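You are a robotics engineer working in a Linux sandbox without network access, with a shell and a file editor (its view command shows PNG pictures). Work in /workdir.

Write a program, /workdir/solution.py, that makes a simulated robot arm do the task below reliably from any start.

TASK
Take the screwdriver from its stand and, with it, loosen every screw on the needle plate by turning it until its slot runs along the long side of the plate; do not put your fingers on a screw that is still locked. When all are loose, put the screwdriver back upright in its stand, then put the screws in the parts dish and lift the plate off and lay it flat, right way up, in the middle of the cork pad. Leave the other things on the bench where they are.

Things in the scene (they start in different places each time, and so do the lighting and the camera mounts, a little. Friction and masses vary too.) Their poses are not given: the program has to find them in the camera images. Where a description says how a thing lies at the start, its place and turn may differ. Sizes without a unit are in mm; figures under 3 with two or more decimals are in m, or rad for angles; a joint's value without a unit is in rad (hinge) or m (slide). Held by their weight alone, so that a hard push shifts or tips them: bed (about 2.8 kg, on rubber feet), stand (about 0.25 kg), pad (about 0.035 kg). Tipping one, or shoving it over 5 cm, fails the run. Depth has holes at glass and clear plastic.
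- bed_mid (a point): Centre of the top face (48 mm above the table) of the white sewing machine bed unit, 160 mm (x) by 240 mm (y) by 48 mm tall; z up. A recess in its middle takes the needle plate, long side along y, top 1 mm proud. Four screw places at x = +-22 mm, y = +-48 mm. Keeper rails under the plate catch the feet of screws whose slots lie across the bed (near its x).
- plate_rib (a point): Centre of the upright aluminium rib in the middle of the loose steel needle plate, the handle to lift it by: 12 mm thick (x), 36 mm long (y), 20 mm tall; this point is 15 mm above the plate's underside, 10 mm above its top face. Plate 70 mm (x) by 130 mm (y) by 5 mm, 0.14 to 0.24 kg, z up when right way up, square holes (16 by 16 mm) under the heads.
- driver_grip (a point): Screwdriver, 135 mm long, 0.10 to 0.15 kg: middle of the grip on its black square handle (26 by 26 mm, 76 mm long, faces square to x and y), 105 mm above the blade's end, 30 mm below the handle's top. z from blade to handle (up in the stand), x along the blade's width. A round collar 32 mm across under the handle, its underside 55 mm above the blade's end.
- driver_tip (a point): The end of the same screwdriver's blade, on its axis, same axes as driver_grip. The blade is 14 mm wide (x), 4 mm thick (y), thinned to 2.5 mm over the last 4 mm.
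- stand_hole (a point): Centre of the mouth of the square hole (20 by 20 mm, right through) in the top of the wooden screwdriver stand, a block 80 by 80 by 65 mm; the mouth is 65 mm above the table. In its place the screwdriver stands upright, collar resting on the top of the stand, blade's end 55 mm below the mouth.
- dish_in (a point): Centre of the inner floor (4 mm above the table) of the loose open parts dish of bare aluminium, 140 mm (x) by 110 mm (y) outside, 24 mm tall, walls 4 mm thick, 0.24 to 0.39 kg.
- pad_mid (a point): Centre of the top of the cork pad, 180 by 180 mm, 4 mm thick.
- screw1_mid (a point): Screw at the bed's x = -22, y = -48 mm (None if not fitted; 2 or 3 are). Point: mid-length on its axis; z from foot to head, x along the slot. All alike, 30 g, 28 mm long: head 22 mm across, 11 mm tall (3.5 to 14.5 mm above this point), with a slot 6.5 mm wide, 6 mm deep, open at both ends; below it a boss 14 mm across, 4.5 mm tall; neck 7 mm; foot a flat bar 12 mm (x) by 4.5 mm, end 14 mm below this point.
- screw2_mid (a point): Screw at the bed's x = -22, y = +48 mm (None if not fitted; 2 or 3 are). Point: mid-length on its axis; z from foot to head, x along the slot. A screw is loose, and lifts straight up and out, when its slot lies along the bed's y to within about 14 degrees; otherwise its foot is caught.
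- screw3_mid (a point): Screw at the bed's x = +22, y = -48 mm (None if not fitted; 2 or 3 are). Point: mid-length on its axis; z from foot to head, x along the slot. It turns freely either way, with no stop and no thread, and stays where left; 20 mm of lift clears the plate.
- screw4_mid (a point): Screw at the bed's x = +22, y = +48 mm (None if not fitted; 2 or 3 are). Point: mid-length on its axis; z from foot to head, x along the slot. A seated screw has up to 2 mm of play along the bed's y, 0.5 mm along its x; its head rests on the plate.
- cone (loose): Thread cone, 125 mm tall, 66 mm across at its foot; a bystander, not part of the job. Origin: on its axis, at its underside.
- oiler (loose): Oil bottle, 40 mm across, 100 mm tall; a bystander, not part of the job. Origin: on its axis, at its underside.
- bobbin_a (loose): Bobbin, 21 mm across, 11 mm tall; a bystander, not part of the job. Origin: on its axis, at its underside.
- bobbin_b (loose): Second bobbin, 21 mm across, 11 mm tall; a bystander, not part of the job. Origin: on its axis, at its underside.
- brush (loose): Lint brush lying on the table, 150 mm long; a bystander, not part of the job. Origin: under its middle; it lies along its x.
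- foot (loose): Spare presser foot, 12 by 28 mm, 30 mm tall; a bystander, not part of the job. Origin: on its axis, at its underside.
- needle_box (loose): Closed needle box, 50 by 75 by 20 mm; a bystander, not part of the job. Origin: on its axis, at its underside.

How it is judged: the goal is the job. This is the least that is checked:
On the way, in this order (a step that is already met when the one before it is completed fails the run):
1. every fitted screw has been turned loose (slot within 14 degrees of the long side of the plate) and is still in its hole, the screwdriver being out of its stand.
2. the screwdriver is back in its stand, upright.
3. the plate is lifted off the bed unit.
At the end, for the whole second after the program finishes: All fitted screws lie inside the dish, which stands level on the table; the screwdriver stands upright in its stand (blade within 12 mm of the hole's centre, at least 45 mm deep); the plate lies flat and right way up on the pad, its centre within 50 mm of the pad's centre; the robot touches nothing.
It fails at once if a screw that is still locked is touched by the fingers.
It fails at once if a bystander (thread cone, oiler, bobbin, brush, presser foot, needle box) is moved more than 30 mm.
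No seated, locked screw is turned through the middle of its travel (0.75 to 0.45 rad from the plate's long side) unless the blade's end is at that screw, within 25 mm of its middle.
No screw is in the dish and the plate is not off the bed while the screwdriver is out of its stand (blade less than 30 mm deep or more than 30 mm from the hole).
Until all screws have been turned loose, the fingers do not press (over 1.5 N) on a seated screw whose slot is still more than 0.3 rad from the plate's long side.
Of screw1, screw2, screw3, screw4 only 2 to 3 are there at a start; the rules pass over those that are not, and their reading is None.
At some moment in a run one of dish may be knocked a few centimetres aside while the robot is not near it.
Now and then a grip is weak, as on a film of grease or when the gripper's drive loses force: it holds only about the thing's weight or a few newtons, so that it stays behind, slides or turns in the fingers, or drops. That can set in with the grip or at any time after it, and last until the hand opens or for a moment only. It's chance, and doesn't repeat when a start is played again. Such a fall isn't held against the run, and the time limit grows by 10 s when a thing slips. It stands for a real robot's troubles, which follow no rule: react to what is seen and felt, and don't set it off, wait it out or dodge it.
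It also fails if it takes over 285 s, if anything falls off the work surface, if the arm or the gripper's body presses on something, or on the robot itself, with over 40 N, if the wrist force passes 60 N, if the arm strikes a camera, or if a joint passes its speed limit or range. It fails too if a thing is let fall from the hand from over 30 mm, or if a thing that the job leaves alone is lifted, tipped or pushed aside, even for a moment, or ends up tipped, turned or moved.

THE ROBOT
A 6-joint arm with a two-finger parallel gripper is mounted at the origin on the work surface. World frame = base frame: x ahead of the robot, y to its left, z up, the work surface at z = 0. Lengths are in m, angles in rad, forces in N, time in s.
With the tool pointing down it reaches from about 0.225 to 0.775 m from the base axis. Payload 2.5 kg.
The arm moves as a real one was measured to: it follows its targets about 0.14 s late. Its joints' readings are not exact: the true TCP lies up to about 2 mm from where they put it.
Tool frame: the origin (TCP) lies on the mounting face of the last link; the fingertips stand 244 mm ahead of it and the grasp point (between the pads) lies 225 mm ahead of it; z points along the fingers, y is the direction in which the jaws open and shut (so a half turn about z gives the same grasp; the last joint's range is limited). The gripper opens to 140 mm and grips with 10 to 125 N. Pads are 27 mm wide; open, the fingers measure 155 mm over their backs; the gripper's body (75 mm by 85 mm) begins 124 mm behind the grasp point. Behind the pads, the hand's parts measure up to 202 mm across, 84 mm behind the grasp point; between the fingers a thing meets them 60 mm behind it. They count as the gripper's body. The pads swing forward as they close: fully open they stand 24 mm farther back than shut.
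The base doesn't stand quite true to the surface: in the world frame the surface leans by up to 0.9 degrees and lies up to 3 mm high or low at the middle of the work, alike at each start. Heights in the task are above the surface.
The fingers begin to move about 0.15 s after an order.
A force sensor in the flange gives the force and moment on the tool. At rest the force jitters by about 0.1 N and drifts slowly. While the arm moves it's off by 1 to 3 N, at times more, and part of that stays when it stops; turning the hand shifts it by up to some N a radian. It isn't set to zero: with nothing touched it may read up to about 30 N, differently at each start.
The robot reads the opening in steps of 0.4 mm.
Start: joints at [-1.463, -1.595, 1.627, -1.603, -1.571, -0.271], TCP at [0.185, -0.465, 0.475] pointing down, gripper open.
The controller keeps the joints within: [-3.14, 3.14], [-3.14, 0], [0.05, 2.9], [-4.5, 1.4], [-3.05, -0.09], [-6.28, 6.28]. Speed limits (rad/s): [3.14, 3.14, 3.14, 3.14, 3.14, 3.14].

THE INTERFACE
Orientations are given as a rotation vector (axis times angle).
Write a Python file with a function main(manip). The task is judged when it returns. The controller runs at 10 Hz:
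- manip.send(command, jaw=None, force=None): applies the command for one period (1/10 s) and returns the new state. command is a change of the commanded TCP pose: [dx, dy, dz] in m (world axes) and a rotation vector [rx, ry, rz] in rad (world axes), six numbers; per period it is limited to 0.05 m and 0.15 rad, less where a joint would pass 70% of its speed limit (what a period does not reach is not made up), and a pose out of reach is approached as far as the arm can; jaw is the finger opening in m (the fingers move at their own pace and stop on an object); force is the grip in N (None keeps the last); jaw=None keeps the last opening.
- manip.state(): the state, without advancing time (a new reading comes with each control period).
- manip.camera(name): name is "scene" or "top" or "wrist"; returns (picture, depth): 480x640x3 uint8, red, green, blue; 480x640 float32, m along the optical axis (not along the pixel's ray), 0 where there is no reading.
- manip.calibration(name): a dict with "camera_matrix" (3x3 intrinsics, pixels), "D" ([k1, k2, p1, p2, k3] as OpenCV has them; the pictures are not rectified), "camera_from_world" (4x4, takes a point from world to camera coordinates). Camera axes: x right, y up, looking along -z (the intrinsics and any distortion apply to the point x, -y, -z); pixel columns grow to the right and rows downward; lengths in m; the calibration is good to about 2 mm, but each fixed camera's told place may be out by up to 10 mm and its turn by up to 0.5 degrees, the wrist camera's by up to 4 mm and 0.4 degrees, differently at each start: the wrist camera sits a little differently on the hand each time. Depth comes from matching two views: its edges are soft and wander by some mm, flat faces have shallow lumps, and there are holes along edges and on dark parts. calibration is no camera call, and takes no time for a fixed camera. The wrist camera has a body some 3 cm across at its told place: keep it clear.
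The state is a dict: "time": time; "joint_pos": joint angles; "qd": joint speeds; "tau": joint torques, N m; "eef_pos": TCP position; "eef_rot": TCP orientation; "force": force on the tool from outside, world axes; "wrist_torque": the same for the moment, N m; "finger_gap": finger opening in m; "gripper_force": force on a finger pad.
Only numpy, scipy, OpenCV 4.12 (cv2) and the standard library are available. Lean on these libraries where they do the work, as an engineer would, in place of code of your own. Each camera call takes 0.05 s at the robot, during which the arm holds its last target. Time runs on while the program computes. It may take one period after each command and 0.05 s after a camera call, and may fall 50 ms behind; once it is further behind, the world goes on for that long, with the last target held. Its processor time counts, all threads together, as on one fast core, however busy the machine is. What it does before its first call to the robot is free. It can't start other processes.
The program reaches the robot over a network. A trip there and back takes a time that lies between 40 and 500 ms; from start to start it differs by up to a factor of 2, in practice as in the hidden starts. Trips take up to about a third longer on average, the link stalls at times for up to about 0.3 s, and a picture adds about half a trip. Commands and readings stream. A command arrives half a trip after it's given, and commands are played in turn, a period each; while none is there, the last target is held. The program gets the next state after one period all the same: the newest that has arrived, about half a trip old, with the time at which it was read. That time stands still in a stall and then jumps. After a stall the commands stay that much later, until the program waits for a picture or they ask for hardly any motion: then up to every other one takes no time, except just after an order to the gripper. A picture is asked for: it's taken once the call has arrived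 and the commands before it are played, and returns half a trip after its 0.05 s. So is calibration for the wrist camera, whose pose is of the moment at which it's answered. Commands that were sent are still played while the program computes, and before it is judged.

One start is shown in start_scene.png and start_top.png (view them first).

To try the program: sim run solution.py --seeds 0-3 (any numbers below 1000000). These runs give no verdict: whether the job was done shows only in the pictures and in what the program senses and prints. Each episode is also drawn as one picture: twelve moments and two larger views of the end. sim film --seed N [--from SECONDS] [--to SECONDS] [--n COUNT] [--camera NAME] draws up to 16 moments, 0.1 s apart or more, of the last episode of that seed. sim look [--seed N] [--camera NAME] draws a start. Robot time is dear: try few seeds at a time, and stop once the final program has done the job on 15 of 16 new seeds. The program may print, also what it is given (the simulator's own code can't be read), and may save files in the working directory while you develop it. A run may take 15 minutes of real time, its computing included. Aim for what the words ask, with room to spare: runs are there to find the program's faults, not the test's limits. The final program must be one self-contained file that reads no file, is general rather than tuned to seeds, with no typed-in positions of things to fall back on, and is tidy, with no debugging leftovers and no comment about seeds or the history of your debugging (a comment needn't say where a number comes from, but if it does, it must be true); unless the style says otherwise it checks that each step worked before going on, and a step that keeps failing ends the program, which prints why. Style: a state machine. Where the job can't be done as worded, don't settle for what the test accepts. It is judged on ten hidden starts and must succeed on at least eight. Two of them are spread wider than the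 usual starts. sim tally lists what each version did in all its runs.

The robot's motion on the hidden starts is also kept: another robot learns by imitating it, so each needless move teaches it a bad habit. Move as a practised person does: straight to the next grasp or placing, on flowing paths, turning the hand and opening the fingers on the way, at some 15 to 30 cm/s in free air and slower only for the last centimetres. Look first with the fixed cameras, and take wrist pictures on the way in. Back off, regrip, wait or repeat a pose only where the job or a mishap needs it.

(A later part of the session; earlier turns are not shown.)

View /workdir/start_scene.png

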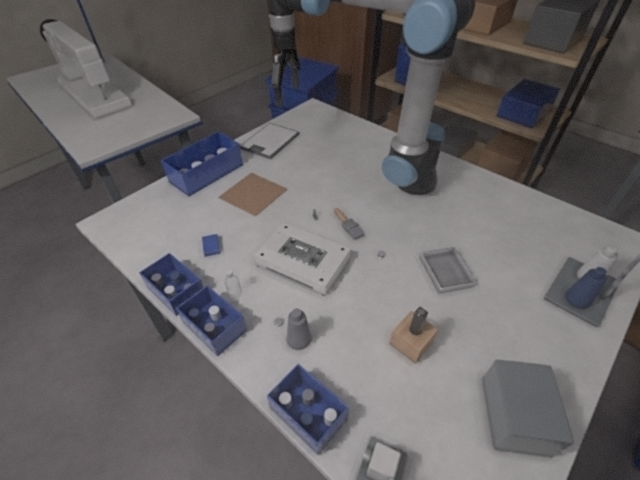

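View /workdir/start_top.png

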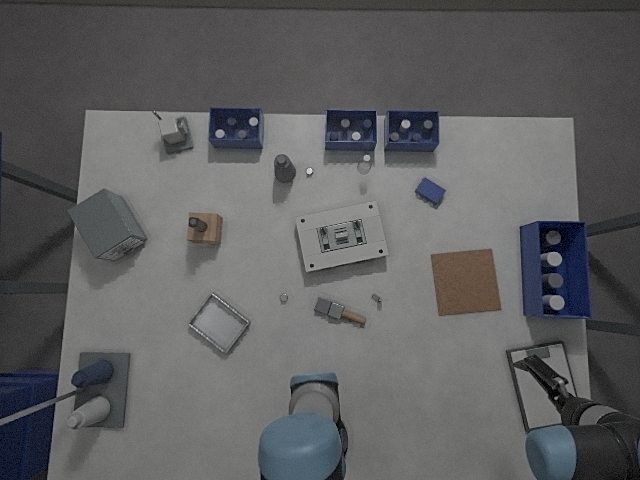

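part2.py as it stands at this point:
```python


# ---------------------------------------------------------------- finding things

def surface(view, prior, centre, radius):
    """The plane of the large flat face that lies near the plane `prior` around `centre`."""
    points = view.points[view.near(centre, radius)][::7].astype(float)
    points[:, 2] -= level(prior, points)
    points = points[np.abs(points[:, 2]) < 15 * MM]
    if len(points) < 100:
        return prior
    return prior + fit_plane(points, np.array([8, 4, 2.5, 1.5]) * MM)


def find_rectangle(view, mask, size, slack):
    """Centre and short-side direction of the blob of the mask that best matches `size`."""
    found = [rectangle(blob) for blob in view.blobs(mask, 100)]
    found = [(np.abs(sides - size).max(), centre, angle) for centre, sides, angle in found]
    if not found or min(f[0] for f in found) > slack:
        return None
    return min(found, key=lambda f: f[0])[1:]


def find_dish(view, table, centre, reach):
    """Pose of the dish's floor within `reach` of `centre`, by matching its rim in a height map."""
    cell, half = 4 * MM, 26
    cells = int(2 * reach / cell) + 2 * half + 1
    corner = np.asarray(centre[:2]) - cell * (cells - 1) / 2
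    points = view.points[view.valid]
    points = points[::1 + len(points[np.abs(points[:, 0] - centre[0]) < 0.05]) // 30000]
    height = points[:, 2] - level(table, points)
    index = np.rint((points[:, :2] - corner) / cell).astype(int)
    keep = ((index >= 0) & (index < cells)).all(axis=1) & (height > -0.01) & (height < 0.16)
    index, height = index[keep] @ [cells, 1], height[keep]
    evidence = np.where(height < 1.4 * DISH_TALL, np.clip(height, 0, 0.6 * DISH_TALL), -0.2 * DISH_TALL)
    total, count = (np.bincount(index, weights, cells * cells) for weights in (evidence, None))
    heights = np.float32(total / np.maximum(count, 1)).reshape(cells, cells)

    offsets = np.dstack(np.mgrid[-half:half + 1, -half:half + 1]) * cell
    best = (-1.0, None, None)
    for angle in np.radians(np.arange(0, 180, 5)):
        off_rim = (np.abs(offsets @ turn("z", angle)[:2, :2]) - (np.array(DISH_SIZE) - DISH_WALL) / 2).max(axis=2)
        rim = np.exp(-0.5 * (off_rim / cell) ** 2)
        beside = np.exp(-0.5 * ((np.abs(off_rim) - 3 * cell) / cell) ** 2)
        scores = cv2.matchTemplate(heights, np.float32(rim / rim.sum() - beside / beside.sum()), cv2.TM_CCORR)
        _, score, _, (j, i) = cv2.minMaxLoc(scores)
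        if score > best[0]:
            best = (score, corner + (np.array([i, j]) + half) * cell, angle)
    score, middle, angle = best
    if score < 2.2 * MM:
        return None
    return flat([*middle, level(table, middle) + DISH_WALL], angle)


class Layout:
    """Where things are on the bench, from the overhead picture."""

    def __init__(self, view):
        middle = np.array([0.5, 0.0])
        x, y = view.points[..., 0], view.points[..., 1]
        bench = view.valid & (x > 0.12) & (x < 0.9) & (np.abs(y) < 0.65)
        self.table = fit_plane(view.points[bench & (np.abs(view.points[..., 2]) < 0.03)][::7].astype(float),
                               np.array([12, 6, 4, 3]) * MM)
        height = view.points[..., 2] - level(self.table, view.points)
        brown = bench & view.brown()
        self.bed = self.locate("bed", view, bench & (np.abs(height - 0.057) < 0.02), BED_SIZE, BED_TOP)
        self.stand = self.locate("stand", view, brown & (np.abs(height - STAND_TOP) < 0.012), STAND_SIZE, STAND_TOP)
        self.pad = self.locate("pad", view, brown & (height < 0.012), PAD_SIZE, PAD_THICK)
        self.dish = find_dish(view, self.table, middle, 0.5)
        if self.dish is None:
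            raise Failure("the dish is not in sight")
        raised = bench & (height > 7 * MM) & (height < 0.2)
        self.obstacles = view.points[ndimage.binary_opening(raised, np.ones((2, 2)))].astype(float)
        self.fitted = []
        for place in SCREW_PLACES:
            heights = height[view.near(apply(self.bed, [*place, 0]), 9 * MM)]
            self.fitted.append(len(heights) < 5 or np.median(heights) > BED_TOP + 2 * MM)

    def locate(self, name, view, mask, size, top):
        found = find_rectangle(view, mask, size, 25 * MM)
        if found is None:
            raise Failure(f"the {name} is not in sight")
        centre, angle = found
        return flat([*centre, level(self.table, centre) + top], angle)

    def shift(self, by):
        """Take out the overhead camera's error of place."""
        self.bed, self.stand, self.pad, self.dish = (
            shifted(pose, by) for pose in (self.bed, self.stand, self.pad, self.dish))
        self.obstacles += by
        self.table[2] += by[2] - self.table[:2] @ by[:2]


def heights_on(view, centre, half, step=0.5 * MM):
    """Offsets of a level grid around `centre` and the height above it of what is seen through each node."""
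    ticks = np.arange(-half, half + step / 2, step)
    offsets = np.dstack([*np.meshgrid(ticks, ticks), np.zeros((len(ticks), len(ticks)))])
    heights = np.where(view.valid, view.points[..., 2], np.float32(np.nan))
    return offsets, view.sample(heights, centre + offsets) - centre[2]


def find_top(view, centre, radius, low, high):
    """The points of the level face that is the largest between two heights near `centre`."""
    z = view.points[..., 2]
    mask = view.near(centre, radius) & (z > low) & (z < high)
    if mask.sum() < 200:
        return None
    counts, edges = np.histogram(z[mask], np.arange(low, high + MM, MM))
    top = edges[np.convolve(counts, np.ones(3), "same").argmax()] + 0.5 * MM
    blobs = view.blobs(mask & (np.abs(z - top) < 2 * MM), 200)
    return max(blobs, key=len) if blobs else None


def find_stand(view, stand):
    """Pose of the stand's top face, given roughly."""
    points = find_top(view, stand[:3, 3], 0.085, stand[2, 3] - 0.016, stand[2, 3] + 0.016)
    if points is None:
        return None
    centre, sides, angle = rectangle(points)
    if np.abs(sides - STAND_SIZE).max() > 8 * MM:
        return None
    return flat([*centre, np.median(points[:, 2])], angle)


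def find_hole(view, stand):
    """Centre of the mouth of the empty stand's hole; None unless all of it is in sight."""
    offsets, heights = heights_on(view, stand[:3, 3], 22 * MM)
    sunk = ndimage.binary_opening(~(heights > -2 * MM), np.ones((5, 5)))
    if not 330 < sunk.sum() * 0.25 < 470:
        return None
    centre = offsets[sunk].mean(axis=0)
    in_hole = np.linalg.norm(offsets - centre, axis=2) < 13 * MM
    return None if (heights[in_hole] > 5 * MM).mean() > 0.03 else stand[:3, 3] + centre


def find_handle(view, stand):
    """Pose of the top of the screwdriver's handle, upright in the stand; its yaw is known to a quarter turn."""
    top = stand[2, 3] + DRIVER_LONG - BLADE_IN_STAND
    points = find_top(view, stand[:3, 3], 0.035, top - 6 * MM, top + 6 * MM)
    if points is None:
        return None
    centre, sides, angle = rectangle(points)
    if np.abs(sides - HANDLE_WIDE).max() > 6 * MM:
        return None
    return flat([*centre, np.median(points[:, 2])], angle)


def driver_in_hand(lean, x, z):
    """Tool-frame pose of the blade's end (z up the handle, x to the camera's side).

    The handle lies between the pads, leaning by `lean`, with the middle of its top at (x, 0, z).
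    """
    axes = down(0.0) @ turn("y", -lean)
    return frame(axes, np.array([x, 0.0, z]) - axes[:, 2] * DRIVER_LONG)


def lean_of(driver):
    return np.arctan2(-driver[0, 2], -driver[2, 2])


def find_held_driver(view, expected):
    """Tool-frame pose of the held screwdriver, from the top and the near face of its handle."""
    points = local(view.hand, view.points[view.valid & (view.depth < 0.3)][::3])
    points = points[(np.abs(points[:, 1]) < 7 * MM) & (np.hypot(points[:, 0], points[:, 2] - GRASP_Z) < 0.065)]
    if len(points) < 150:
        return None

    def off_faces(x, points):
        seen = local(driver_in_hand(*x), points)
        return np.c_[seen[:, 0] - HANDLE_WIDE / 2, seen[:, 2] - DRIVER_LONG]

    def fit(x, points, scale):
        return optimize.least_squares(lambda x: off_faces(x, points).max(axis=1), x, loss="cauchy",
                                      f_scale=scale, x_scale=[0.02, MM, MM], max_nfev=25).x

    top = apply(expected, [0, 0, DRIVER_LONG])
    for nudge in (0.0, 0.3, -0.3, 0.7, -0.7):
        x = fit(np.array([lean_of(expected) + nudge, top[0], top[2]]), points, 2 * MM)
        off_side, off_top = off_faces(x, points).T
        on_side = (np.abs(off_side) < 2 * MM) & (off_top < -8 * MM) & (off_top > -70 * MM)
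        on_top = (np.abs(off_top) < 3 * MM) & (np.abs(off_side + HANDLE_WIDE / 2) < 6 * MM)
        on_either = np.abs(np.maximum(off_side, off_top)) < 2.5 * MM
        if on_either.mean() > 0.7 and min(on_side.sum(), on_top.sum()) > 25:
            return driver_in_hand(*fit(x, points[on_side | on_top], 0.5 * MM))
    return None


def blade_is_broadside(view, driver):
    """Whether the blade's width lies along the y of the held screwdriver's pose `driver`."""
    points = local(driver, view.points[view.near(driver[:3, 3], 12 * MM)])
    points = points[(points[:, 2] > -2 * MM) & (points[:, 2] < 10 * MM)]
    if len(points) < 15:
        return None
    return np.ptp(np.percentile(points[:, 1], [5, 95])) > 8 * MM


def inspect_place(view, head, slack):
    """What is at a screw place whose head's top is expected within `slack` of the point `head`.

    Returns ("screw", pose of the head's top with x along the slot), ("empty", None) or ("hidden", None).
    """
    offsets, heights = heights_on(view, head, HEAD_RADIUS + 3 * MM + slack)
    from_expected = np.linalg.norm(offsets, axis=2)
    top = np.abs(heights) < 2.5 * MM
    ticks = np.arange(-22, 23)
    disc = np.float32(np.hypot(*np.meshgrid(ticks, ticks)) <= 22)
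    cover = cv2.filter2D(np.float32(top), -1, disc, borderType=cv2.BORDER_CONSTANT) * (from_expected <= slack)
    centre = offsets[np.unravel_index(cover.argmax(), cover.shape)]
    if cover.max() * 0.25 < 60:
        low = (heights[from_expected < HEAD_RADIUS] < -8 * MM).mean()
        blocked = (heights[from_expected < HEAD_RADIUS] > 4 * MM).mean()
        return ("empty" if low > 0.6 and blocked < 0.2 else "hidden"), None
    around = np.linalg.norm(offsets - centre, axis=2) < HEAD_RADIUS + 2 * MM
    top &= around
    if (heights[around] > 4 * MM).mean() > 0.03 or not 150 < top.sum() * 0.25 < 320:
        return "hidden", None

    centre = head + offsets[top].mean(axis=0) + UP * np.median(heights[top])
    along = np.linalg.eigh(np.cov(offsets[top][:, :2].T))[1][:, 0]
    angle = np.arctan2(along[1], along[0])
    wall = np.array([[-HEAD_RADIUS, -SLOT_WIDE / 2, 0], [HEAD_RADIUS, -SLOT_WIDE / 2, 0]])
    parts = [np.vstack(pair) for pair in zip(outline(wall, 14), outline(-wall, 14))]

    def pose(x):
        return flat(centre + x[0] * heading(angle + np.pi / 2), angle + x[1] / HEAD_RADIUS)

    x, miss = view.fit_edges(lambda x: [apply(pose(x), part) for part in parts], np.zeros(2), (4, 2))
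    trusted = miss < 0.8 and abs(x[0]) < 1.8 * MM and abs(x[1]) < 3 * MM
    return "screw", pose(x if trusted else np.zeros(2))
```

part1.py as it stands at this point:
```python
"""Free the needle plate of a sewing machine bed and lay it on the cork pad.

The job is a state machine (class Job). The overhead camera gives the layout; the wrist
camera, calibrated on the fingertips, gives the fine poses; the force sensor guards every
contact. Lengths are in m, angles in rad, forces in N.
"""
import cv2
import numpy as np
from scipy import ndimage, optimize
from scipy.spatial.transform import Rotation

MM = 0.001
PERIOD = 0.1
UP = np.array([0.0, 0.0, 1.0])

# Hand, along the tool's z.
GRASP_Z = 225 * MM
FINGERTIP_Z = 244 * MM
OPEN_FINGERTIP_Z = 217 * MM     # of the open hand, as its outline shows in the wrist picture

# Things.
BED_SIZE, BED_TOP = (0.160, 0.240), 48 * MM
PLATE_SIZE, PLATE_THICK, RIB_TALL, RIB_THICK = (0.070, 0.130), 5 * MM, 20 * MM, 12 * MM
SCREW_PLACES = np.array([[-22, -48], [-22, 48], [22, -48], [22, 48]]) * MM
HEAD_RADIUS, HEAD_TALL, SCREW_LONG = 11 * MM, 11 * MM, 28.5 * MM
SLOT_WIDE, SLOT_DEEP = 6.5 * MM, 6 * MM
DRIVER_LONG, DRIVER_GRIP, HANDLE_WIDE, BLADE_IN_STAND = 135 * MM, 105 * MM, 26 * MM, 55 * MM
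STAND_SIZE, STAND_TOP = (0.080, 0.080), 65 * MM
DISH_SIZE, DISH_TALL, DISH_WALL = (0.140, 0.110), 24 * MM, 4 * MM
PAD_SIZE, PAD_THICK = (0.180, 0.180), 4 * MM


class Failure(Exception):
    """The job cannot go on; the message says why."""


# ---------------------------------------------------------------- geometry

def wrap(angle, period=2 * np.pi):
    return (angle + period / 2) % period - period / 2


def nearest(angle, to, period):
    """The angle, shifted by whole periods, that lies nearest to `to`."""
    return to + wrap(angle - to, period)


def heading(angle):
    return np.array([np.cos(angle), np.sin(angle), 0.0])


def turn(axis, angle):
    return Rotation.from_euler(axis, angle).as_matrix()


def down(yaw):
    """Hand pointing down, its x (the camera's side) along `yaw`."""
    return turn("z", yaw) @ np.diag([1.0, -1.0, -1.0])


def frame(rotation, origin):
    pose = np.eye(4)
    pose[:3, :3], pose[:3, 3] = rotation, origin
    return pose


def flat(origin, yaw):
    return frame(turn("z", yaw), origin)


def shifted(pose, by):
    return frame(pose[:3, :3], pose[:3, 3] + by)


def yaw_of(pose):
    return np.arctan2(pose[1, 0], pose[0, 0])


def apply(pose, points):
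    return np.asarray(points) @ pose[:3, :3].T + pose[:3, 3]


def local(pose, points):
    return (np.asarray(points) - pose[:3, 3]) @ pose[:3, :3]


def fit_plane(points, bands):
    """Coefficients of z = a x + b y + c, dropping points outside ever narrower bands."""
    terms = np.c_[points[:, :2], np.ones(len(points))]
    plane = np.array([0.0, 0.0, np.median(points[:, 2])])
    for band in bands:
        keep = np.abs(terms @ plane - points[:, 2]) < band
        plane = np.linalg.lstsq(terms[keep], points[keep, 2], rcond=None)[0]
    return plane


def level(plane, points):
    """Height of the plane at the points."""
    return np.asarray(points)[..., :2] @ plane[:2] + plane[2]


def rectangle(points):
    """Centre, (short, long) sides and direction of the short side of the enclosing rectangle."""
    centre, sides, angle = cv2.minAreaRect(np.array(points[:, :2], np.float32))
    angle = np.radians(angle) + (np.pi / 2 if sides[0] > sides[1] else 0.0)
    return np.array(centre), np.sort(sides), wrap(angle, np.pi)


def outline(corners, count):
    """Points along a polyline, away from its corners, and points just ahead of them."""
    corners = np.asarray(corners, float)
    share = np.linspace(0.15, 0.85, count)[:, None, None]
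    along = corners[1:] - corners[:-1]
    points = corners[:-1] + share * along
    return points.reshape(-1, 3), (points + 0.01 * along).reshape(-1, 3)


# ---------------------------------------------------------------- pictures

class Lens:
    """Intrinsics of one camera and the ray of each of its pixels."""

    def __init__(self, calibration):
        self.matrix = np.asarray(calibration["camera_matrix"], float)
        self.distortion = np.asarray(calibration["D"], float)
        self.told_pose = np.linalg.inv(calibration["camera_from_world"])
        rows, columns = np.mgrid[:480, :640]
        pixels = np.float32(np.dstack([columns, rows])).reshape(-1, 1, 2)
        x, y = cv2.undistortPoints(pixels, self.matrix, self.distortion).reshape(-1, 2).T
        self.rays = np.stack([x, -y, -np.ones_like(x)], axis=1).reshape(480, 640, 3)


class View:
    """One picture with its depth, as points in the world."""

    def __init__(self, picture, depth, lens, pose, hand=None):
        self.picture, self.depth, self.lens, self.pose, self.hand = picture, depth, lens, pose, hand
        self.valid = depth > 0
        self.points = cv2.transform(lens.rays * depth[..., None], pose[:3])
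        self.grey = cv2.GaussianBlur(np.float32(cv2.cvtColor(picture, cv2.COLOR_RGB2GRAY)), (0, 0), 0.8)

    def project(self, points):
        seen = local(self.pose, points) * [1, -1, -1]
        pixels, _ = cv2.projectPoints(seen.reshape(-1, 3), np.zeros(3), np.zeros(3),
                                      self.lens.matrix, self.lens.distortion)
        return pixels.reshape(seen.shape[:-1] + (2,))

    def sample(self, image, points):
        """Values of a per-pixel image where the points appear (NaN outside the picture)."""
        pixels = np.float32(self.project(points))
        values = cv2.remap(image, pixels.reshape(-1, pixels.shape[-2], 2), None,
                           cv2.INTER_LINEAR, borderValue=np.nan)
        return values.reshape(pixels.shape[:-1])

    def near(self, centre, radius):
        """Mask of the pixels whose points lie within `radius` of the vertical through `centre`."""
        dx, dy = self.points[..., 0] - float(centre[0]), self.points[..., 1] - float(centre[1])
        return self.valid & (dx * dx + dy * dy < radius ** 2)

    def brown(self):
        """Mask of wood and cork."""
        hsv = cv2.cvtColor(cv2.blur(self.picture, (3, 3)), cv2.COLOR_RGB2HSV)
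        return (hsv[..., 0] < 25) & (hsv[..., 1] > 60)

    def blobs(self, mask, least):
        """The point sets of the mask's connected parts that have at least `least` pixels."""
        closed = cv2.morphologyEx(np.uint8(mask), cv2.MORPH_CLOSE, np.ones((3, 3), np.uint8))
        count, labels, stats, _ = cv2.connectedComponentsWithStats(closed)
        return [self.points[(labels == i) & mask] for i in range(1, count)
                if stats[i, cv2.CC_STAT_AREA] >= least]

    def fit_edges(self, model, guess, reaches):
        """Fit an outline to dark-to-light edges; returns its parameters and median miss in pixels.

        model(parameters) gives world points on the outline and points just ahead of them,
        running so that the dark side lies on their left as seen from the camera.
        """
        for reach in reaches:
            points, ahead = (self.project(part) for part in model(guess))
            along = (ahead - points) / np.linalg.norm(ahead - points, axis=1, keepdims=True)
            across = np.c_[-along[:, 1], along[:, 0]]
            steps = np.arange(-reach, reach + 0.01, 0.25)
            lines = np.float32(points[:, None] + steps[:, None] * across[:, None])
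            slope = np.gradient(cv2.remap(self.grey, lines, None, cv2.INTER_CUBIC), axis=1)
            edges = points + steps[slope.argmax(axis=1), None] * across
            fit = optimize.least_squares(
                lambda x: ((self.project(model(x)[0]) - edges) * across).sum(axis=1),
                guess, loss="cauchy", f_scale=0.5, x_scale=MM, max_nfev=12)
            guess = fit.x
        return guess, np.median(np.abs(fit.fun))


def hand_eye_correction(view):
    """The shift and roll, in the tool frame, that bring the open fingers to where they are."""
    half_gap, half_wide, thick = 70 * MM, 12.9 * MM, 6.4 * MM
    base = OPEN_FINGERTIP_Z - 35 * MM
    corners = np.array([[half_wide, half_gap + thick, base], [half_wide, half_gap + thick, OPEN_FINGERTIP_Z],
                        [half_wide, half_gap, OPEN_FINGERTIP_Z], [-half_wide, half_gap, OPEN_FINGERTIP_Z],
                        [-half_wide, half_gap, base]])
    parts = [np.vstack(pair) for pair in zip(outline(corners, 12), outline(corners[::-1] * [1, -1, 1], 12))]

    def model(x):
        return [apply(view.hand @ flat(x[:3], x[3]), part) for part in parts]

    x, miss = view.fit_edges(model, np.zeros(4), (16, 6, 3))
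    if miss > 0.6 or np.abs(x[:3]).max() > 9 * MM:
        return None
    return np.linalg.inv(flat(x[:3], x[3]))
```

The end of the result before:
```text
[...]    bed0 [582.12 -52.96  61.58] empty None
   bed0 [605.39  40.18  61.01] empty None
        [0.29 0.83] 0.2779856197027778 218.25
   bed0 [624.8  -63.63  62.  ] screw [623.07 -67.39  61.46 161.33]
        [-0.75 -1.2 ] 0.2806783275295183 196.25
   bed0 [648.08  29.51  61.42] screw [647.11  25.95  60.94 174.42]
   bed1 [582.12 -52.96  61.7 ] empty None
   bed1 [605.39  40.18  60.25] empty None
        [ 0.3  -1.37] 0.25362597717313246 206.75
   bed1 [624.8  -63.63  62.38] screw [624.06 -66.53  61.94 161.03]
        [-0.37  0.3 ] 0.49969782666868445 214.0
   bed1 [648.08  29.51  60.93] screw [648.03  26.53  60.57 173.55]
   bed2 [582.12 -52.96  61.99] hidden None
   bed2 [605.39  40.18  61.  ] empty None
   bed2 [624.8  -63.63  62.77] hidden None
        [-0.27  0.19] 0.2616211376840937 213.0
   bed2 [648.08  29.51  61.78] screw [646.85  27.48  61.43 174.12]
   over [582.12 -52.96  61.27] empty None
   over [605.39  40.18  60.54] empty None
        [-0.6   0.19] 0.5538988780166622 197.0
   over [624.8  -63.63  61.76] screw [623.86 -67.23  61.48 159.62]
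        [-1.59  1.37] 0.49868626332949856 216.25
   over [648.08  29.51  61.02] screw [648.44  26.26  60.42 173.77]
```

```bash
cd /workdir; python3 - <<'E'
s=open('part2.py').read()
a=s.index('    points = local(driver, view.points[view.near(driver');b=s.index('def inspect_place')
s=s[:a]+'''    reach, rise = np.meshgrid(np.linspace(4.5, 6, 4) * MM, np.linspace(1, 3, 4) * MM)
    reach, rise, zero = reach.ravel(), rise.ravel(), np.zeros(16)
    flanks = np.r_[np.c_[zero, reach, rise], np.c_[zero, -reach, rise]]
    near_edge = np.c_[reach, zero, rise]
    depth = np.where(view.valid, view.depth, np.float32(np.nan))

    def filled(points):
        points = apply(driver, points)
        behind = view.sample(depth, points) + local(view.pose, points)[:, 2]
        behind = behind[np.isfinite(behind)]
        return (behind < 14 * MM).mean() if len(behind) else 0.5

    score = filled(flanks) - filled(near_edge)
    return None if abs(score) < 0.25 else bool(score > 0)


'''+s[b:]
open('part2.py','w').write(s)
E
python3 a.py | grep -E "^(lift|over)"
cat > part3.py <<'E'


# ---------------------------------------------------------------- moving

CRUISE, APPROACH, CREEP = 0.27, 0.12, 0.045    # m/s
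ACCELERATION = 0.7                              # m/s^2
TURN_ARM = 0.19                                 # m of path that one rad of turning counts for

# The hand stands a little off the last joint's axis (from pictures taken half a turn apart).
HAND_ON_FLANGE = frame(np.eye(3), np.array([0.45, -0.6, 0.0]) * MM)


class Slipped(Exception):
    """The fingers have closed on nothing."""


class Blocked(Exception):
    """A move has met a force that it should not have."""


class Leg(NamedTuple):
    """A stretch of path: where it ends, its top speed, and how early it bends into the next."""
    pose: np.ndarray
    speed: float = CRUISE
    bend: float = 0.0


def plan_path(start, legs):
    """One pose per period along the legs, with rounded corners and bounded acceleration."""
    def coordinates(pose):
        return np.r_[pose[:3, 3], TURN_ARM * Rotation.from_matrix(pose[:3, :3] @ start[:3, :3].T).as_rotvec()]

    knots, kept = [coordinates(start)], []
    for leg in legs:
        if np.linalg.norm(coordinates(leg.pose) - knots[-1]) > 0.05 * MM:
            knots.append(coordinates(leg.pose))
            kept.append(leg)
    if not kept:
        return []
    lengths = np.linalg.norm(np.diff(knots, axis=0), axis=1)
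    ways = np.diff(knots, axis=0) / lengths[:, None]
    points, limits = [knots[0]], [0.0]
    for i, leg in enumerate(kept):
        last = i == len(kept) - 1
        bend = 0.0 if last else min(max(leg.bend, 0.5 * MM), 0.48 * lengths[i], 0.48 * lengths[i + 1])
        entry = knots[i + 1] - bend * ways[i]
        count = int(np.linalg.norm(entry - points[-1]) / MM) + 3
        points.extend(np.linspace(points[-1], entry, count)[1:])
        limits.extend([leg.speed] * (count - 1))
        if not last:
            u = np.linspace(0, 1, 16)[1:, None]
            points.extend((1 - u) ** 2 * entry + 2 * u * (1 - u) * knots[i + 1]
                          + u ** 2 * (knots[i + 1] + bend * ways[i + 1]))
            swerve = np.linalg.norm(ways[i + 1] - ways[i]) + 1e-6
            limits.extend([min(max(leg.speed, kept[i + 1].speed), np.sqrt(2 * ACCELERATION * bend / swerve))] * 15)
    points, speeds = np.array(points), np.array(limits)
    steps = np.linalg.norm(np.diff(points, axis=0), axis=1)
    distance = np.r_[0.0, np.cumsum(steps)]
    speeds[-1] = 0.0
    gain = 2 * ACCELERATION * distance
    squares = np.minimum(np.minimum.accumulate(speeds ** 2 - gain) + gain,
                         np.minimum.accumulate((speeds ** 2 + gain)[::-1])[::-1] - gain)
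    speeds = np.sqrt(np.maximum(squares, 0.0))
    times = np.r_[0.0, np.cumsum(2 * steps / (speeds[1:] + speeds[:-1]))]
    ticks = np.linspace(0, times[-1], int(np.ceil(times[-1] / PERIOD)) + 1)[1:]
    samples = np.stack([np.interp(ticks, times, column) for column in points.T], axis=1)
    return [frame(Rotation.from_rotvec(s[3:] / TURN_ARM).as_matrix() @ start[:3, :3], s[:3]) for s in samples]


def route(start, goal, rise, obstacles, envelope):
    """Legs that lift a load straight up by `rise`, then arc over the obstacles to `goal`.

    The poses are those of the load's lowest point. `envelope` lists (radius, height above that
    point) for the load and the hand. The goal is raised if the envelope would not be clear there.
    """
    bend = 15 * MM if rise else 0.0
    lifted = shifted(start, UP * (rise + bend))
    a, b = lifted[:3, 3], goal[:3, 3]
    shares = np.linspace(0, 1, int(np.linalg.norm((b - a)[:2]) / 0.015) + 2)
    line = a + shares[:, None] * (b - a)
    apart = distance.cdist(line[:, :2], obstacles[:, :2])
    heights = line[:, 2]
    for radius, above in envelope:
        needed = np.where(apart < radius + 10 * MM, obstacles[:, 2] - above + 22 * MM, -1.0).max(axis=1)
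        heights = np.maximum(heights, needed)

    hull = [0]
    while hull[-1] < len(shares) - 1:
        i = hull[-1]
        slopes = (heights[i + 1:] - heights[i]) / (shares[i + 1:] - shares[i])
        hull.append(len(shares) - 1 - np.argmax(slopes[::-1] > slopes.max() - MM))
    swing = Rotation.from_matrix(goal[:3, :3] @ start[:3, :3].T).as_rotvec()
    legs = [Leg(shifted(start, UP * rise), APPROACH)]
    for i in hull:
        rotation = Rotation.from_rotvec(shares[i] * swing).as_matrix() @ start[:3, :3]
        legs.append(Leg(frame(rotation, [*line[i, :2], heights[i]]), CRUISE, 0.045 if i else 2 * bend))
    return legs


def clearance(hand, gap, points):
    """Least distance from the points to the fingers and to the wider parts behind them."""
    seen = np.abs(local(hand, points))
    boxes = [(14 * MM, gap / 2 + 8 * MM, FINGERTIP_Z), (20 * MM, max(gap / 2 + 35 * MM, 62 * MM), 0.182),
             (45 * MM, 65 * MM, 0.102)]
    return min((seen - box).max(axis=1).min(initial=1.0) for box in boxes)


class Arm:
    """The robot: its commanded hand pose, its newest state, and guarded ways of moving it."""

    def __init__(self, manip):
        self.manip = manip
        self.state = manip.state()
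        self.pose = self.measured()
        self.lenses = {name: Lens(manip.calibration(name)) for name in ("top", "scene", "wrist")}
        self.camera_on_hand = np.linalg.inv(self.pose) @ self.lenses["wrist"].told_pose
        self.held_gap = None

    @property
    def force(self):
        return np.array(self.state["force"])

    def measured(self):
        return frame(Rotation.from_rotvec(self.state["eef_rot"]).as_matrix(), self.state["eef_pos"]) @ HAND_ON_FLANGE

    def step(self, pose, jaw=None, force=None):
        old, new = (p @ np.linalg.inv(HAND_ON_FLANGE) for p in (self.pose, pose))
        change = np.r_[new[:3, 3] - old[:3, 3], Rotation.from_matrix(new[:3, :3] @ old[:3, :3].T).as_rotvec()]
        self.state = self.manip.send(change, jaw=jaw, force=force)
        self.pose = pose
        if self.held_gap is not None and self.state["finger_gap"] < 0.6 * self.held_gap:
            self.held_gap = None
            raise Slipped

    def yield_to_force(self):
        """Give up the part of the command that the arm has not reached."""
        self.step(self.measured())
        raise Blocked

    def move(self, legs, load, jaw=None, limit=15.0):
        """Take the tool-frame pose `load` along the legs, unless the force changes by over `limit`."""
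        unloaded, to_hand = self.force, np.linalg.inv(load)
        for pose in plan_path(self.pose @ load, legs):
            self.step(pose @ to_hand, jaw)
            if np.linalg.norm(self.force - unloaded) > limit:
                self.yield_to_force()

    def feed(self, depth, unloaded, limit=7.0):
        """Go down by `depth`, never far ahead of the arm, so that a contact stays light."""
        bottom = self.pose[2, 3] - depth
        for _ in range(40):
            reached = self.measured()[2, 3]
            if self.force[2] - unloaded[2] > limit:
                self.yield_to_force()
            if reached < bottom + 1.2 * MM:
                return
            height = np.clip(reached - 2.4 * MM, max(bottom, self.pose[2, 3] - 1.2 * MM), self.pose[2, 3])
            self.step(shifted(self.pose, UP * (height - self.pose[2, 3])))
        self.yield_to_force()

    def set_jaw(self, jaw, force=None):
        """Order the fingers and wait until they have stopped; returns their opening."""
        self.held_gap = None
        before = self.state["finger_gap"]
        for tick in range(20):
            previous = self.state
            self.step(self.pose, jaw, force)
            gap = self.state["finger_gap"]
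            still = abs(gap - previous["finger_gap"]) < 0.5 * MM and self.state["time"] > previous["time"]
            if abs(gap - jaw) < MM or (still and (abs(gap - before) > 2 * MM or tick > 7)):
                break
        return gap

    def grip(self, force, least, most):
        """Close the fingers; returns whether they stopped on something between `least` and `most` thick."""
        gap = self.set_jaw(0.0, force)
        if least < gap < most:
            self.held_gap = gap
        return self.held_gap is not None

    def look(self, name="wrist", settle=2):
        for _ in range(settle):
            self.step(self.pose)
        picture, depth = self.manip.camera(name)
        self.state = self.manip.state()
        lens = self.lenses[name]
        if name != "wrist":
            return View(picture, depth, lens, lens.told_pose)
        hand = self.pose
        if np.abs(self.state["qd"]).max() < 0.015:
            hand = self.measured()
            if np.abs(hand - self.pose).max() > 3 * MM:
                self.pose = hand
        return View(picture, depth, lens, hand @ self.camera_on_hand, hand)

    def choose_yaw(self, yaw, period, cost=lambda yaw: 0.0):
        """Of the hand's yaws that equal `yaw` up to `period`, the cheapest to turn to."""
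        now = yaw_of(self.pose)
        options = nearest(yaw, now, period) + period * np.arange(-2, 3)

        def total(option):
            wound_up = abs(self.state["joint_pos"][5] - (option - now)) > 3.6
            return abs(option - now) + 10.0 * wound_up + cost(option)

        return min(options[np.abs(options - now) < 3.0], key=total)
E
cat > part4.py <<'E'


# ---------------------------------------------------------------- the job

FINGERTIPS = frame(down(0.0), [0.0, 0.0, FINGERTIP_Z])     # tool-frame pose with z up, as all loads have it
DRIVER_LEAN = np.radians(13)        # the hand leans on the handle so that its camera sees the blade
DRIVER_FORCE, SCREW_FORCE, PLATE_FORCE = 25.0, 15.0, 20.0
DRIVER_JAW, SCREW_JAW, PLATE_JAW = 50 * MM, 36 * MM, 32 * MM
BACKLASH = np.radians(11)           # of the blade in the slot
LOOSE_WITHIN = np.radians(9)
TRIES = 4

# (radius, height above the lowest point) of the hand and what it carries.
EMPTY_HAND = [(0.035, 0.0), (0.075, 0.06)]
WITH_DRIVER = [(0.012, 0.0), (0.03, 0.055), (0.11, 0.14)]
WITH_SCREW = [(0.025, 0.0), (0.07, 0.08)]
WITH_PLATE = [(0.075, 0.0)]


def gripped_driver(lean):
    """Tool-frame pose of the screwdriver when the middle of its grip is at the grasp point."""
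    above = DRIVER_LONG - DRIVER_GRIP
    return driver_in_hand(lean, -above * np.sin(lean), GRASP_Z - above * np.cos(lean))


def reach_cost(hand):
    """Zero where the arm's wrist is comfortably within reach for this hand pose, else growing."""
    radius = np.linalg.norm(apply(hand, [0, 0, -0.1])[:2])
    return 60.0 * max(radius - 0.73, 0.30 - radius, 0.0)


@dataclass
class Screw:
    """One of the plate's four screw places."""
    place: np.ndarray
    status: str                 # locked, turned (not seen since), loose or out
    head: np.ndarray = None     # pose of the top of its head, x along the slot, as last seen


class Job:
    """The state machine: each state is a method that returns the next state, or None at the end."""

    def __init__(self, manip):
        self.arm = Arm(manip)
        self.setbacks = Counter()
        self.layout = None
        self.screws = []
        self.screw = None           # the one in work
        self.load = FINGERTIPS      # tool-frame pose of the lowest point of the hand or what it holds
        self.rise = 0.0             # straight lift with which the next move has to begin
        self.blade_turn = None      # from the held handle's x to the blade's width
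        self.work_yaw = None
        self.stand_seen = self.bed_seen = False

    def run(self):
        after_slip = {
            self.take_driver: self.recover_driver, self.loosen: self.recover_driver,
            self.return_driver: self.recover_driver, self.place_screw: self.recover_screw,
            self.lay_plate: self.recover_plate}
        state = self.survey
        while state is not None:
            try:
                state = state()
            except Slipped:
                self.setback(state, "the load slipped out of the fingers")
                self.load, self.rise = FINGERTIPS, 0.0
                state = after_slip[state]
            except Blocked:
                self.setback(state, "the move was blocked")
                self.rise = 20 * MM

    def setback(self, state, why):
        """Note that a state has failed, and end the job if it keeps failing. Returns the state."""
        print(f"{self.arm.state['time']:.1f} s, {state.__name__}: {why}")
        self.setbacks[state] += 1
        if self.setbacks[state] > TRIES:
            raise Failure(f"{state.__name__} keeps failing: {why}")
        return state

    # ---- helpers

    def here(self):
        return self.arm.pose @ self.load

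    def travel(self, goal, envelope, jaw=None, then=()):
        """Carry the load over the obstacles to `goal`, and on along the legs `then`."""
        obstacles = self.layout.obstacles
        if envelope is WITH_DRIVER:
            in_stand = np.linalg.norm(obstacles[:, :2] - self.layout.stand[:2, 3], axis=1) < 0.05
            obstacles = obstacles[~in_stand | (obstacles[:, 2] < self.layout.stand[2, 3] + 5 * MM)]
        legs = route(self.here(), goal, self.rise, obstacles, envelope)
        self.rise = 0.0
        self.arm.move(legs + list(then), self.load, jaw)

    @staticmethod
    def descent(goal, straight, slow=8 * MM):
        """Legs that bend into a vertical line `straight` above `goal` and creep over the last stretch."""
        return [Leg(shifted(goal, UP * (straight + 12 * MM)), 0.2, 12 * MM),
                Leg(shifted(goal, UP * slow), APPROACH), Leg(goal, CREEP)]

    def let_go(self, jaw, rise):
        self.arm.set_jaw(jaw)
        self.load, self.rise = FINGERTIPS, rise

    def hold(self, pose):
        """Take the thing whose lowest point has this world pose as the load."""
        self.load = np.linalg.inv(self.arm.pose) @ pose

    def with_status(self, *statuses):
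        return [screw for screw in self.screws if screw.status in statuses]

    def head_point(self, screw):
        if screw.head is not None:
            return screw.head[:3, 3]
        return apply(self.layout.bed, [*screw.place, MM + HEAD_TALL])

    def inspect_screws(self, view):
        """Update every screw place that the picture shows; returns the screws seen."""
        bed = self.layout.bed
        top = surface(view, self.layout.table + [0, 0, BED_TOP], bed[:3, 3], 0.1)
        seen, errors = [], []
        for screw in self.screws:
            expected = apply(bed, [*screw.place, 0])
            expected[2] = level(top, expected) + MM + HEAD_TALL
            found, head = inspect_place(view, expected, 7 * MM if self.bed_seen else 15 * MM)
            if found == "empty":
                screw.status = "out"
            elif found == "screw":
                askew = wrap(yaw_of(head) - yaw_of(bed) - np.pi / 2, np.pi)
                settled = screw.status == "loose" and abs(askew) < np.radians(13)
                screw.status = "loose" if settled or abs(askew) < LOOSE_WITHIN else "locked"
                screw.head = head
                seen.append(screw)
                errors.append(head[:3, 3] - apply(bed, [*screw.place, MM + HEAD_TALL]))
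        if errors:
            self.layout.bed, self.bed_seen = shifted(bed, np.mean(errors, axis=0)), True
        return seen

    def check_driver(self, view):
        """Measure the screwdriver in the fingers; returns how far its blade's end has moved."""
        held = find_held_driver(view, self.load)
        if held is None:
            raise Slipped
        moved, self.load = np.linalg.norm(held[:3, 3] - self.load[:3, 3]), held
        return moved

    # ---- states

    def survey(self):
        correction = hand_eye_correction(self.arm.look(settle=0))
        if correction is None:
            return self.setback(self.survey, "the fingertips are not clear in the wrist picture")
        self.layout = Layout(self.arm.look("top", settle=0))
        self.arm.camera_on_hand = correction @ self.arm.camera_on_hand
        self.screws = [Screw(place, "locked" if fitted else "out")
                       for place, fitted in zip(SCREW_PLACES, self.layout.fitted)]
        return self.take_driver

    def take_driver(self):
        arm, layout = self.arm, self.layout
        if arm.held_gap is not None:
            self.let_go(DRIVER_JAW, 50 * MM)
        grip = gripped_driver(DRIVER_LEAN)
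        to_hand = np.linalg.inv(grip)
        tip = layout.stand[:3, 3] - UP * BLADE_IN_STAND
        yaw = arm.choose_yaw(yaw_of(layout.bed), np.pi / 2, lambda yaw: reach_cost(flat(tip, yaw) @ to_hand))
        self.travel(flat(tip + UP * 80 * MM - heading(yaw) * 10 * MM, yaw) @ to_hand @ FINGERTIPS,
                    EMPTY_HAND, DRIVER_JAW)
        view = arm.look()
        stand = find_stand(view, layout.stand)
        if stand is not None:
            if not self.stand_seen:
                layout.shift(stand[:3, 3] - layout.stand[:3, 3])
            layout.stand, self.stand_seen = stand, True
        handle = find_handle(view, layout.stand)
        if handle is None:
            self.setback(self.take_driver, "the screwdriver is not upright in its stand")
            return self.recover_driver
        tip = np.r_[handle[:2, 3], layout.stand[2, 3] - BLADE_IN_STAND]
        yaw = arm.choose_yaw(yaw_of(handle), np.pi / 2, lambda yaw: reach_cost(flat(tip, yaw) @ to_hand))
        arm.move(self.descent(flat(tip, yaw), 45 * MM), grip)
        if not arm.grip(DRIVER_FORCE, 22 * MM, 29 * MM):
            self.let_go(DRIVER_JAW, 50 * MM)
            return self.setback(self.take_driver, "the fingers did not close on the handle")
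        self.load = grip
        arm.move([Leg(shifted(self.here(), UP * (BLADE_IN_STAND + 35 * MM)), 0.18)], grip)
        view = arm.look()
        if self.check_driver(view) > 8 * MM:
            self.setback(self.take_driver, "the screwdriver slides in the fingers")
            return self.return_driver
        broadside = blade_is_broadside(view, view.hand @ self.load)
        if broadside is None:
            broadside = blade_is_broadside(arm.look(settle=0), view.hand @ self.load)
        self.blade_turn = np.pi / 2 if broadside else 0.0
        self.work_yaw = arm.choose_yaw(yaw_of(layout.bed) + self.blade_turn, np.pi,
                                       lambda yaw: reach_cost(flat(layout.bed[:3, 3], yaw) @ to_hand))
        return self.loosen

    def loosen(self):
        """Look at the next screw and turn it if it is locked. Those on the camera's side come first,
        so that they stay in sight to be checked."""
        arm = self.arm
        waiting = self.with_status("locked") or self.with_status("turned")
        if not waiting:
            return self.return_driver
        forward = local(flat(np.zeros(3), yaw_of(self.layout.bed)), heading(self.work_yaw))[:2].round()
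        screw = min(waiting, key=lambda s: np.linalg.norm(self.head_point(s) - self.here()[:3, 3])
                    - 10.0 * (s.place @ forward) * (s.status == "locked"))
        if screw.status == "turned":
            yaw = yaw_of(self.here())
        elif screw.head is None:
            yaw = self.work_yaw
        else:
            yaw = nearest(yaw_of(screw.head) + self.blade_turn, self.work_yaw, np.pi)
        self.travel(flat(self.head_point(screw) + UP * 30 * MM - heading(yaw) * 14 * MM, yaw), WITH_DRIVER)
        view = arm.look()
        moved = self.check_driver(view)
        seen = self.inspect_screws(view)
        if moved > 4 * MM:
            self.setback(self.loosen, "the screwdriver slides in the fingers")
            return self.return_driver
        if screw.status in ("loose", "out"):
            return self.loosen
        if not any(s is screw for s in seen):
            return self.setback(self.loosen, "the screw is not in sight")

        slot = yaw_of(screw.head)
        yaw = nearest(slot + self.blade_turn, yaw, np.pi)
        mouth, depth = screw.head[:3, 3], SLOT_DEEP - MM
        unloaded = arm.force
        arm.move([Leg(flat(mouth + UP * 10 * MM, yaw), APPROACH, 6 * MM), Leg(flat(mouth, yaw), CREEP)], self.load)
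        arm.feed(depth, unloaded)
        twist = wrap(yaw_of(self.layout.bed) + np.pi / 2 - slot, np.pi)
        screw.status = "turned"
        screw.turns += 1
        if screw.turns > TRIES:
            raise Failure("a screw does not come loose")
        arm.move([Leg(flat(mouth - UP * depth, yaw + twist + np.sign(twist) * BACKLASH), 0.22)], self.load, limit=20.0)
        arm.move([Leg(flat(mouth - UP * depth, yaw + twist), 0.22)], self.load, limit=25.0)
        self.rise = depth + 2 * MM
        return self.loosen

    def return_driver(self):
        arm, layout = self.arm, self.layout
        mouth = layout.stand[:3, 3]
        yaw = arm.choose_yaw(yaw_of(self.here()), np.pi / 4,
                             lambda yaw: reach_cost(flat(mouth, yaw) @ np.linalg.inv(self.load)))
        self.travel(flat(mouth + UP * 35 * MM - heading(yaw) * 12 * MM, yaw), WITH_DRIVER)
        view = arm.look()
        self.check_driver(view)
        hole = find_hole(view, layout.stand)
        if hole is not None:
            layout.stand[:3, 3] = mouth = hole
        seat = flat(mouth - UP * (BLADE_IN_STAND - MM), yaw)
        arm.move([Leg(flat(mouth + UP * 12 * MM, yaw), APPROACH, 7 * MM), Leg(flat(mouth - UP * 4 * MM, yaw), CREEP),
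                  Leg(shifted(seat, UP * 6 * MM), APPROACH), Leg(seat, CREEP)], self.load, limit=8.0)
        self.let_go(DRIVER_JAW, 45 * MM)
        return self.take_driver if self.with_status("locked", "turned") else self.take_screw

    def take_screw(self):
        arm, layout = self.arm, self.layout
        if not self.with_status("loose"):
            return self.take_plate
        screw = min(self.with_status("loose"), key=lambda s: np.linalg.norm(self.head_point(s) - self.here()[:3, 3]))
        yaw = arm.choose_yaw(yaw_of(layout.bed), np.pi)
        self.travel(flat(self.head_point(screw) + UP * 35 * MM - heading(yaw) * 12 * MM, yaw), EMPTY_HAND, SCREW_JAW)
        seen = self.inspect_screws(arm.look())
        if self.with_status("locked"):
            if self.in_dish:
                raise Failure("a screw has locked again after others went into the dish")
            self.setback(self.take_screw, "a screw is still locked")
            return self.take_driver
        if not any(s is screw for s in seen):
            return self.setback(self.take_screw, "the screw is not in sight")
        top = screw.head[:3, 3]
        self.rise = 15 * MM
        arm.move(self.descent(flat(top - UP * (HEAD_TALL - 2 * MM), yaw), 12 * MM), FINGERTIPS, limit=8.0)
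        if not arm.grip(SCREW_FORCE, 17 * MM, 25 * MM):
            self.let_go(SCREW_JAW, 15 * MM)
            return self.setback(self.take_screw, "the fingers did not close on the screw's head")
        self.hold(flat(top - UP * SCREW_LONG, yaw))
        self.screw, screw.status, self.rise = screw, "out", 22 * MM
        return self.place_screw

    def place_screw(self):
        arm, layout = self.arm, self.layout
        yaw = yaw_of(self.here())
        self.travel(flat(layout.dish[:3, 3] + UP * 55 * MM - heading(yaw) * 15 * MM, yaw), WITH_SCREW)
        view = arm.look()
        table = surface(view, layout.table, layout.dish[:3, 3], 0.22)
        dish = find_dish(view, table, layout.dish[:3, 3], 0.09)
        if dish is None:
            return self.setback(self.place_screw, "the dish is not in sight")
        layout.dish = dish
        spot = self.free_spot(view, dish, yaw)
        arm.move(self.descent(shifted(spot, UP * 2 * MM), 28 * MM), self.load, limit=8.0)
        self.let_go(arm.held_gap + 14 * MM, 20 * MM)
        self.in_dish += 1
        return self.take_screw

    def free_spot(self, view, dish, yaw):
        """Where on the dish's floor the held screw and the hand have the most room."""
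        points = view.points[view.near(dish[:3, 3], 0.1)][::3]
        height = points[:, 2] - dish[2, 3]
        things = points[(height > 7 * MM) & (height < 35 * MM)]
        known = self.layout.obstacles
        known = known[(np.linalg.norm(known[:, :2] - dish[:2, 3], axis=1) < 0.2) & (known[:, 2] > dish[2, 3] + 0.04)]
        crowd = spatial.KDTree(things[:, :2])
        to_hand = np.linalg.inv(self.load)

        def merit(spot):
            room = crowd.query(spot[:2, 3])[0]
            return (min(room, 32 * MM) + 2 * min(clearance(spot @ to_hand, SCREW_JAW, known), 20 * MM)
                    - 0.03 * np.linalg.norm(spot[:2, 3] - dish[:2, 3]) - 4 * MM * abs(wrap(yaw_of(spot) - yaw)))

        return max((flat(apply(dish, [x, y, 0]), yaw + twist) for x in np.linspace(-0.036, 0.036, 7)
                    for y in np.linspace(-0.022, 0.022, 5) for twist in (0.0, 0.7, -0.7)), key=merit)

    def take_plate(self):
        arm, bed = self.arm, self.layout.bed
        yaw = arm.choose_yaw(yaw_of(bed) + np.pi / 2, np.pi)
        self.travel(flat(bed[:3, 3] + UP * 60 * MM - heading(yaw) * 20 * MM, yaw), EMPTY_HAND, PLATE_JAW)
        view = arm.look()
        self.inspect_screws(view)
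        if self.with_status("loose", "locked"):
            self.setback(self.take_plate, "a screw is still in the plate")
            return self.take_screw
        rib = find_rib(view, bed[:3, 3] + UP * (MM + RIB_TALL))
        if rib is None:
            return self.setback(self.take_plate, "the rib is not in sight")
        self.rise = 20 * MM
        arm.move(self.descent(flat(rib - UP * (RIB_TALL - 3 * MM), yaw), 20 * MM), FINGERTIPS, limit=8.0)
        if not arm.grip(PLATE_FORCE, 9 * MM, 15 * MM):
            self.let_go(PLATE_JAW, 20 * MM)
            return self.setback(self.take_plate, "the fingers did not close on the rib")
        self.hold(flat(rib - UP * (RIB_TALL + PLATE_THICK), yaw))
        self.rise = 8 * MM
        return self.lay_plate

    def lay_plate(self):
        arm, layout = self.arm, self.layout
        yaw = arm.choose_yaw(yaw_of(layout.pad), np.pi / 2)
        self.travel(shifted(flat(layout.pad[:3, 3], yaw), UP * 40 * MM), WITH_PLATE)
        view = arm.look()
        cork = view.points[view.near(layout.pad[:3, 3], 0.085) & view.brown()]
        if len(cork) > 500:
            layout.pad[2, 3] = level(fit_plane(cork[::5].astype(float), (5 * MM, 2 * MM)), layout.pad[:3, 3])
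        arm.move(self.descent(shifted(flat(layout.pad[:3, 3], yaw), UP * MM), 10 * MM), self.load, limit=8.0)
        self.let_go(PLATE_JAW, 0.0)
        return self.finish

    def finish(self):
        self.arm.move([Leg(shifted(self.here(), UP * 80 * MM))], FINGERTIPS)
        self.arm.look()
        return None

    def recover_driver(self):
        raise Failure("driver")

    def recover_screw(self):
        raise Failure("screw")

    def recover_plate(self):
        raise Failure("plate")


def find_rib(view, top):
    points = find_top(view, top, 0.03, top[2] - 5 * MM, top[2] + 5 * MM)
    if points is None:
        return None
    return np.r_[points[:, :2].mean(axis=0), np.median(points[:, 2])]


def main(manip):
    try:
        Job(manip).run()
        print("done")
    except Failure as why:
        print(f"stopped: {why}")
E
sed -i 's/^import cv2$/from collections import Counter\nfrom dataclasses import dataclass\nfrom typing import NamedTuple\n\nimport cv2/; s/^from scipy import ndimage, optimize/from scipy import ndimage, optimize, spatial/' part1.py
sed -i 's/apart = distance.cdist/apart = spatial.distance.cdist/' part3.py
sed -i 's/^    head: np.ndarray = None .*/&\n    turns: int = 0/; s/^        self.work_yaw = None/&\n        self.in_dish = 0/' part4.py
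cat > dbg.py <<'E'


# ======== development harness
import pickle,os,sys,traceback,functools
_main=main
class Rec:
    def __init__(s,m): s.m=m;s.log=[];s.views=[];s.ev=[];s.tag=''
    def send(s,c,jaw=None,force=None):
        r=s.m.send(c,jaw=jaw,force=force);s.log.append((s.tag,np.array(c),jaw,force,r));return r
    def __getattr__(s,k): return getattr(s.m,k)
def main(manip):
    np.set_printoptions(precision=1,suppress=True,linewidth=200)
    R=Rec(manip);look=Arm.look;J=[]
    def lk(a,name='wrist',settle=2):
        v=look(a,name,settle);R.views.append((R.tag,a.state['time'],name,v.picture,v.depth,v.pose,v.hand));return v
    Arm.look=lk
    def w(f):
        @functools.wraps(f)
        def g(s,*a):
            J[:]=[s];R.tag=f.__name__;R.ev.append('%s@%.1f'%(f.__name__,s.arm.state['time']));return f(s,*a)
        return g
    for n in dir(Job):
        if n.startswith(('survey','take_','loosen','return_','place_','lay_','finish','recover_','pick_')): setattr(Job,n,w(getattr(Job,n)))
    ins=Job.inspect_screws
    def i2(s,v):
        r=ins(s,v);R.ev.append('['+' '.join('%d:%.0f'%([k for k in range(4) if s.screws[k] is x][0],np.degrees(wrap(yaw_of(x.head)-yaw_of(s.layout.bed)-np.pi/2,np.pi))) for x in r)+']');return r
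    Job.inspect_screws=i2
    cd=Job.check_driver
    def c2(s,v):
        r=cd(s,v);R.ev.append('mv%.1f'%(r*1e3));return r
    Job.check_driver=c2
    if 'hook' in globals(): hook(R,J)
    try: _main(R)
    except Exception: traceback.print_exc(file=sys.stdout)
    print(' '.join(R.ev))
    b=J[0].layout.bed;name='%d_%d'%(b[0,3]*1e3,b[1,3]*1e3);print('rec',name,'blade',J[0].blade_turn)
    pickle.dump(dict(log=R.log,views=R.views,cal={n:manip.calibration(n) for n in ('top','scene','wrist')},layout=J[0].layout.__dict__),open('/workdir/d/r_%s.pkl'%name,'wb'))
E
cat > mk.sh <<'E'
cat part1.py part2.py part3.py part4.py > solution.py; cat solution.py dbg.py > dev.py
E
sh mk.sh; sim run dev.py --seeds 0-1
```

```text
lift 0.01 [  3.29   0.   329.46] 0.28912497510065405 [523.1  337.38  88.44  12.32] [-0.27 -0.06 57.3 ] None None
over 0.009 [  3.19   0.   329.37] 0.28182246744794465 [436.82 119.69  95.55  12.32] [-0.26 -0.06 57.3 ] None [0.52 0.33 0.06]
lift 0.011 [ 21.98   0.   328.51] 12.023442635467038 [378.87 292.95  87.67  23.21] [-0.01 -0.   57.3 ] False None
over 0.012 [ 21.88   0.   328.49] 11.985261065824035 [456.95  63.61  94.14  23.2 ] [ 0.03  0.   57.3 ] False None
lift 0.009 [  5.35   0.   328.73] 0.33560345779627637 [554.85 435.46  88.49  -0.52] [-0.32  0.01 57.3 ] True None
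over 0.009 [  5.32   0.   328.69] 0.3214362398391701 [ 560.75 -120.66   96.2    -0.52] [-0.31 -0.   57.3 ] None None
lift 0.014 [ 23.8    0.   327.27] 13.357989049594838 [651.9  230.75  90.13 -43.11] [-0.98  0.93 57.28] True [0.65 0.23 0.06]
over 0.01 [ 23.85   0.   327.25] 13.348924882185017 [621.36 -14.89  94.91 -43.11] [-0.97  0.92 57.28] True None
seed 0: ran (51.43 s, 0.42 s of it while the program computed)
  peaks (forces smoothed over 0.04 s; joint_speed as a share of its limit): {'wrist_N': 5.85, 'joint_speed': 0.42}
  printed:
    done
    survey@0.0 take_driver@0.5 mv1.1 loosen@7.8 mv0.4 [2:84 3:-83] loosen@13.5 mv0.2 [2:84 3:-2] loosen@19.7 mv0.3 [2:2 3:-2] loosen@20.7 return_driver@20.7 mv0.3 take_screw@24.7 [2:3 3:-2] place_screw@28.3 take_screw@32.5 [2:4] place_screw@36.6 take_screw@41.2 take_plate@41.2 [] lay_plate@45.5 finish@48.9
    rec 614_-16 blade 0.0
seed 1: ran (8.46 s, 0.17 s of it while the program computed)
  peaks (forces smoothed over 0.04 s; joint_speed as a share of its limit): {'wrist_N': 2.83, 'joint_speed': 0.24}
  printed:
    7.0 s, take_driver: the load slipped out of the fingers
    stopped: driver
    survey@0.0 take_driver@0.5 recover_driver@7.0
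    rec 441_108 blade None
seed 0 drawn, picture: /workdir/pics/film_18_0.png
seed 1 drawn, picture: /workdir/pics/film_18_1.png
2 run
```

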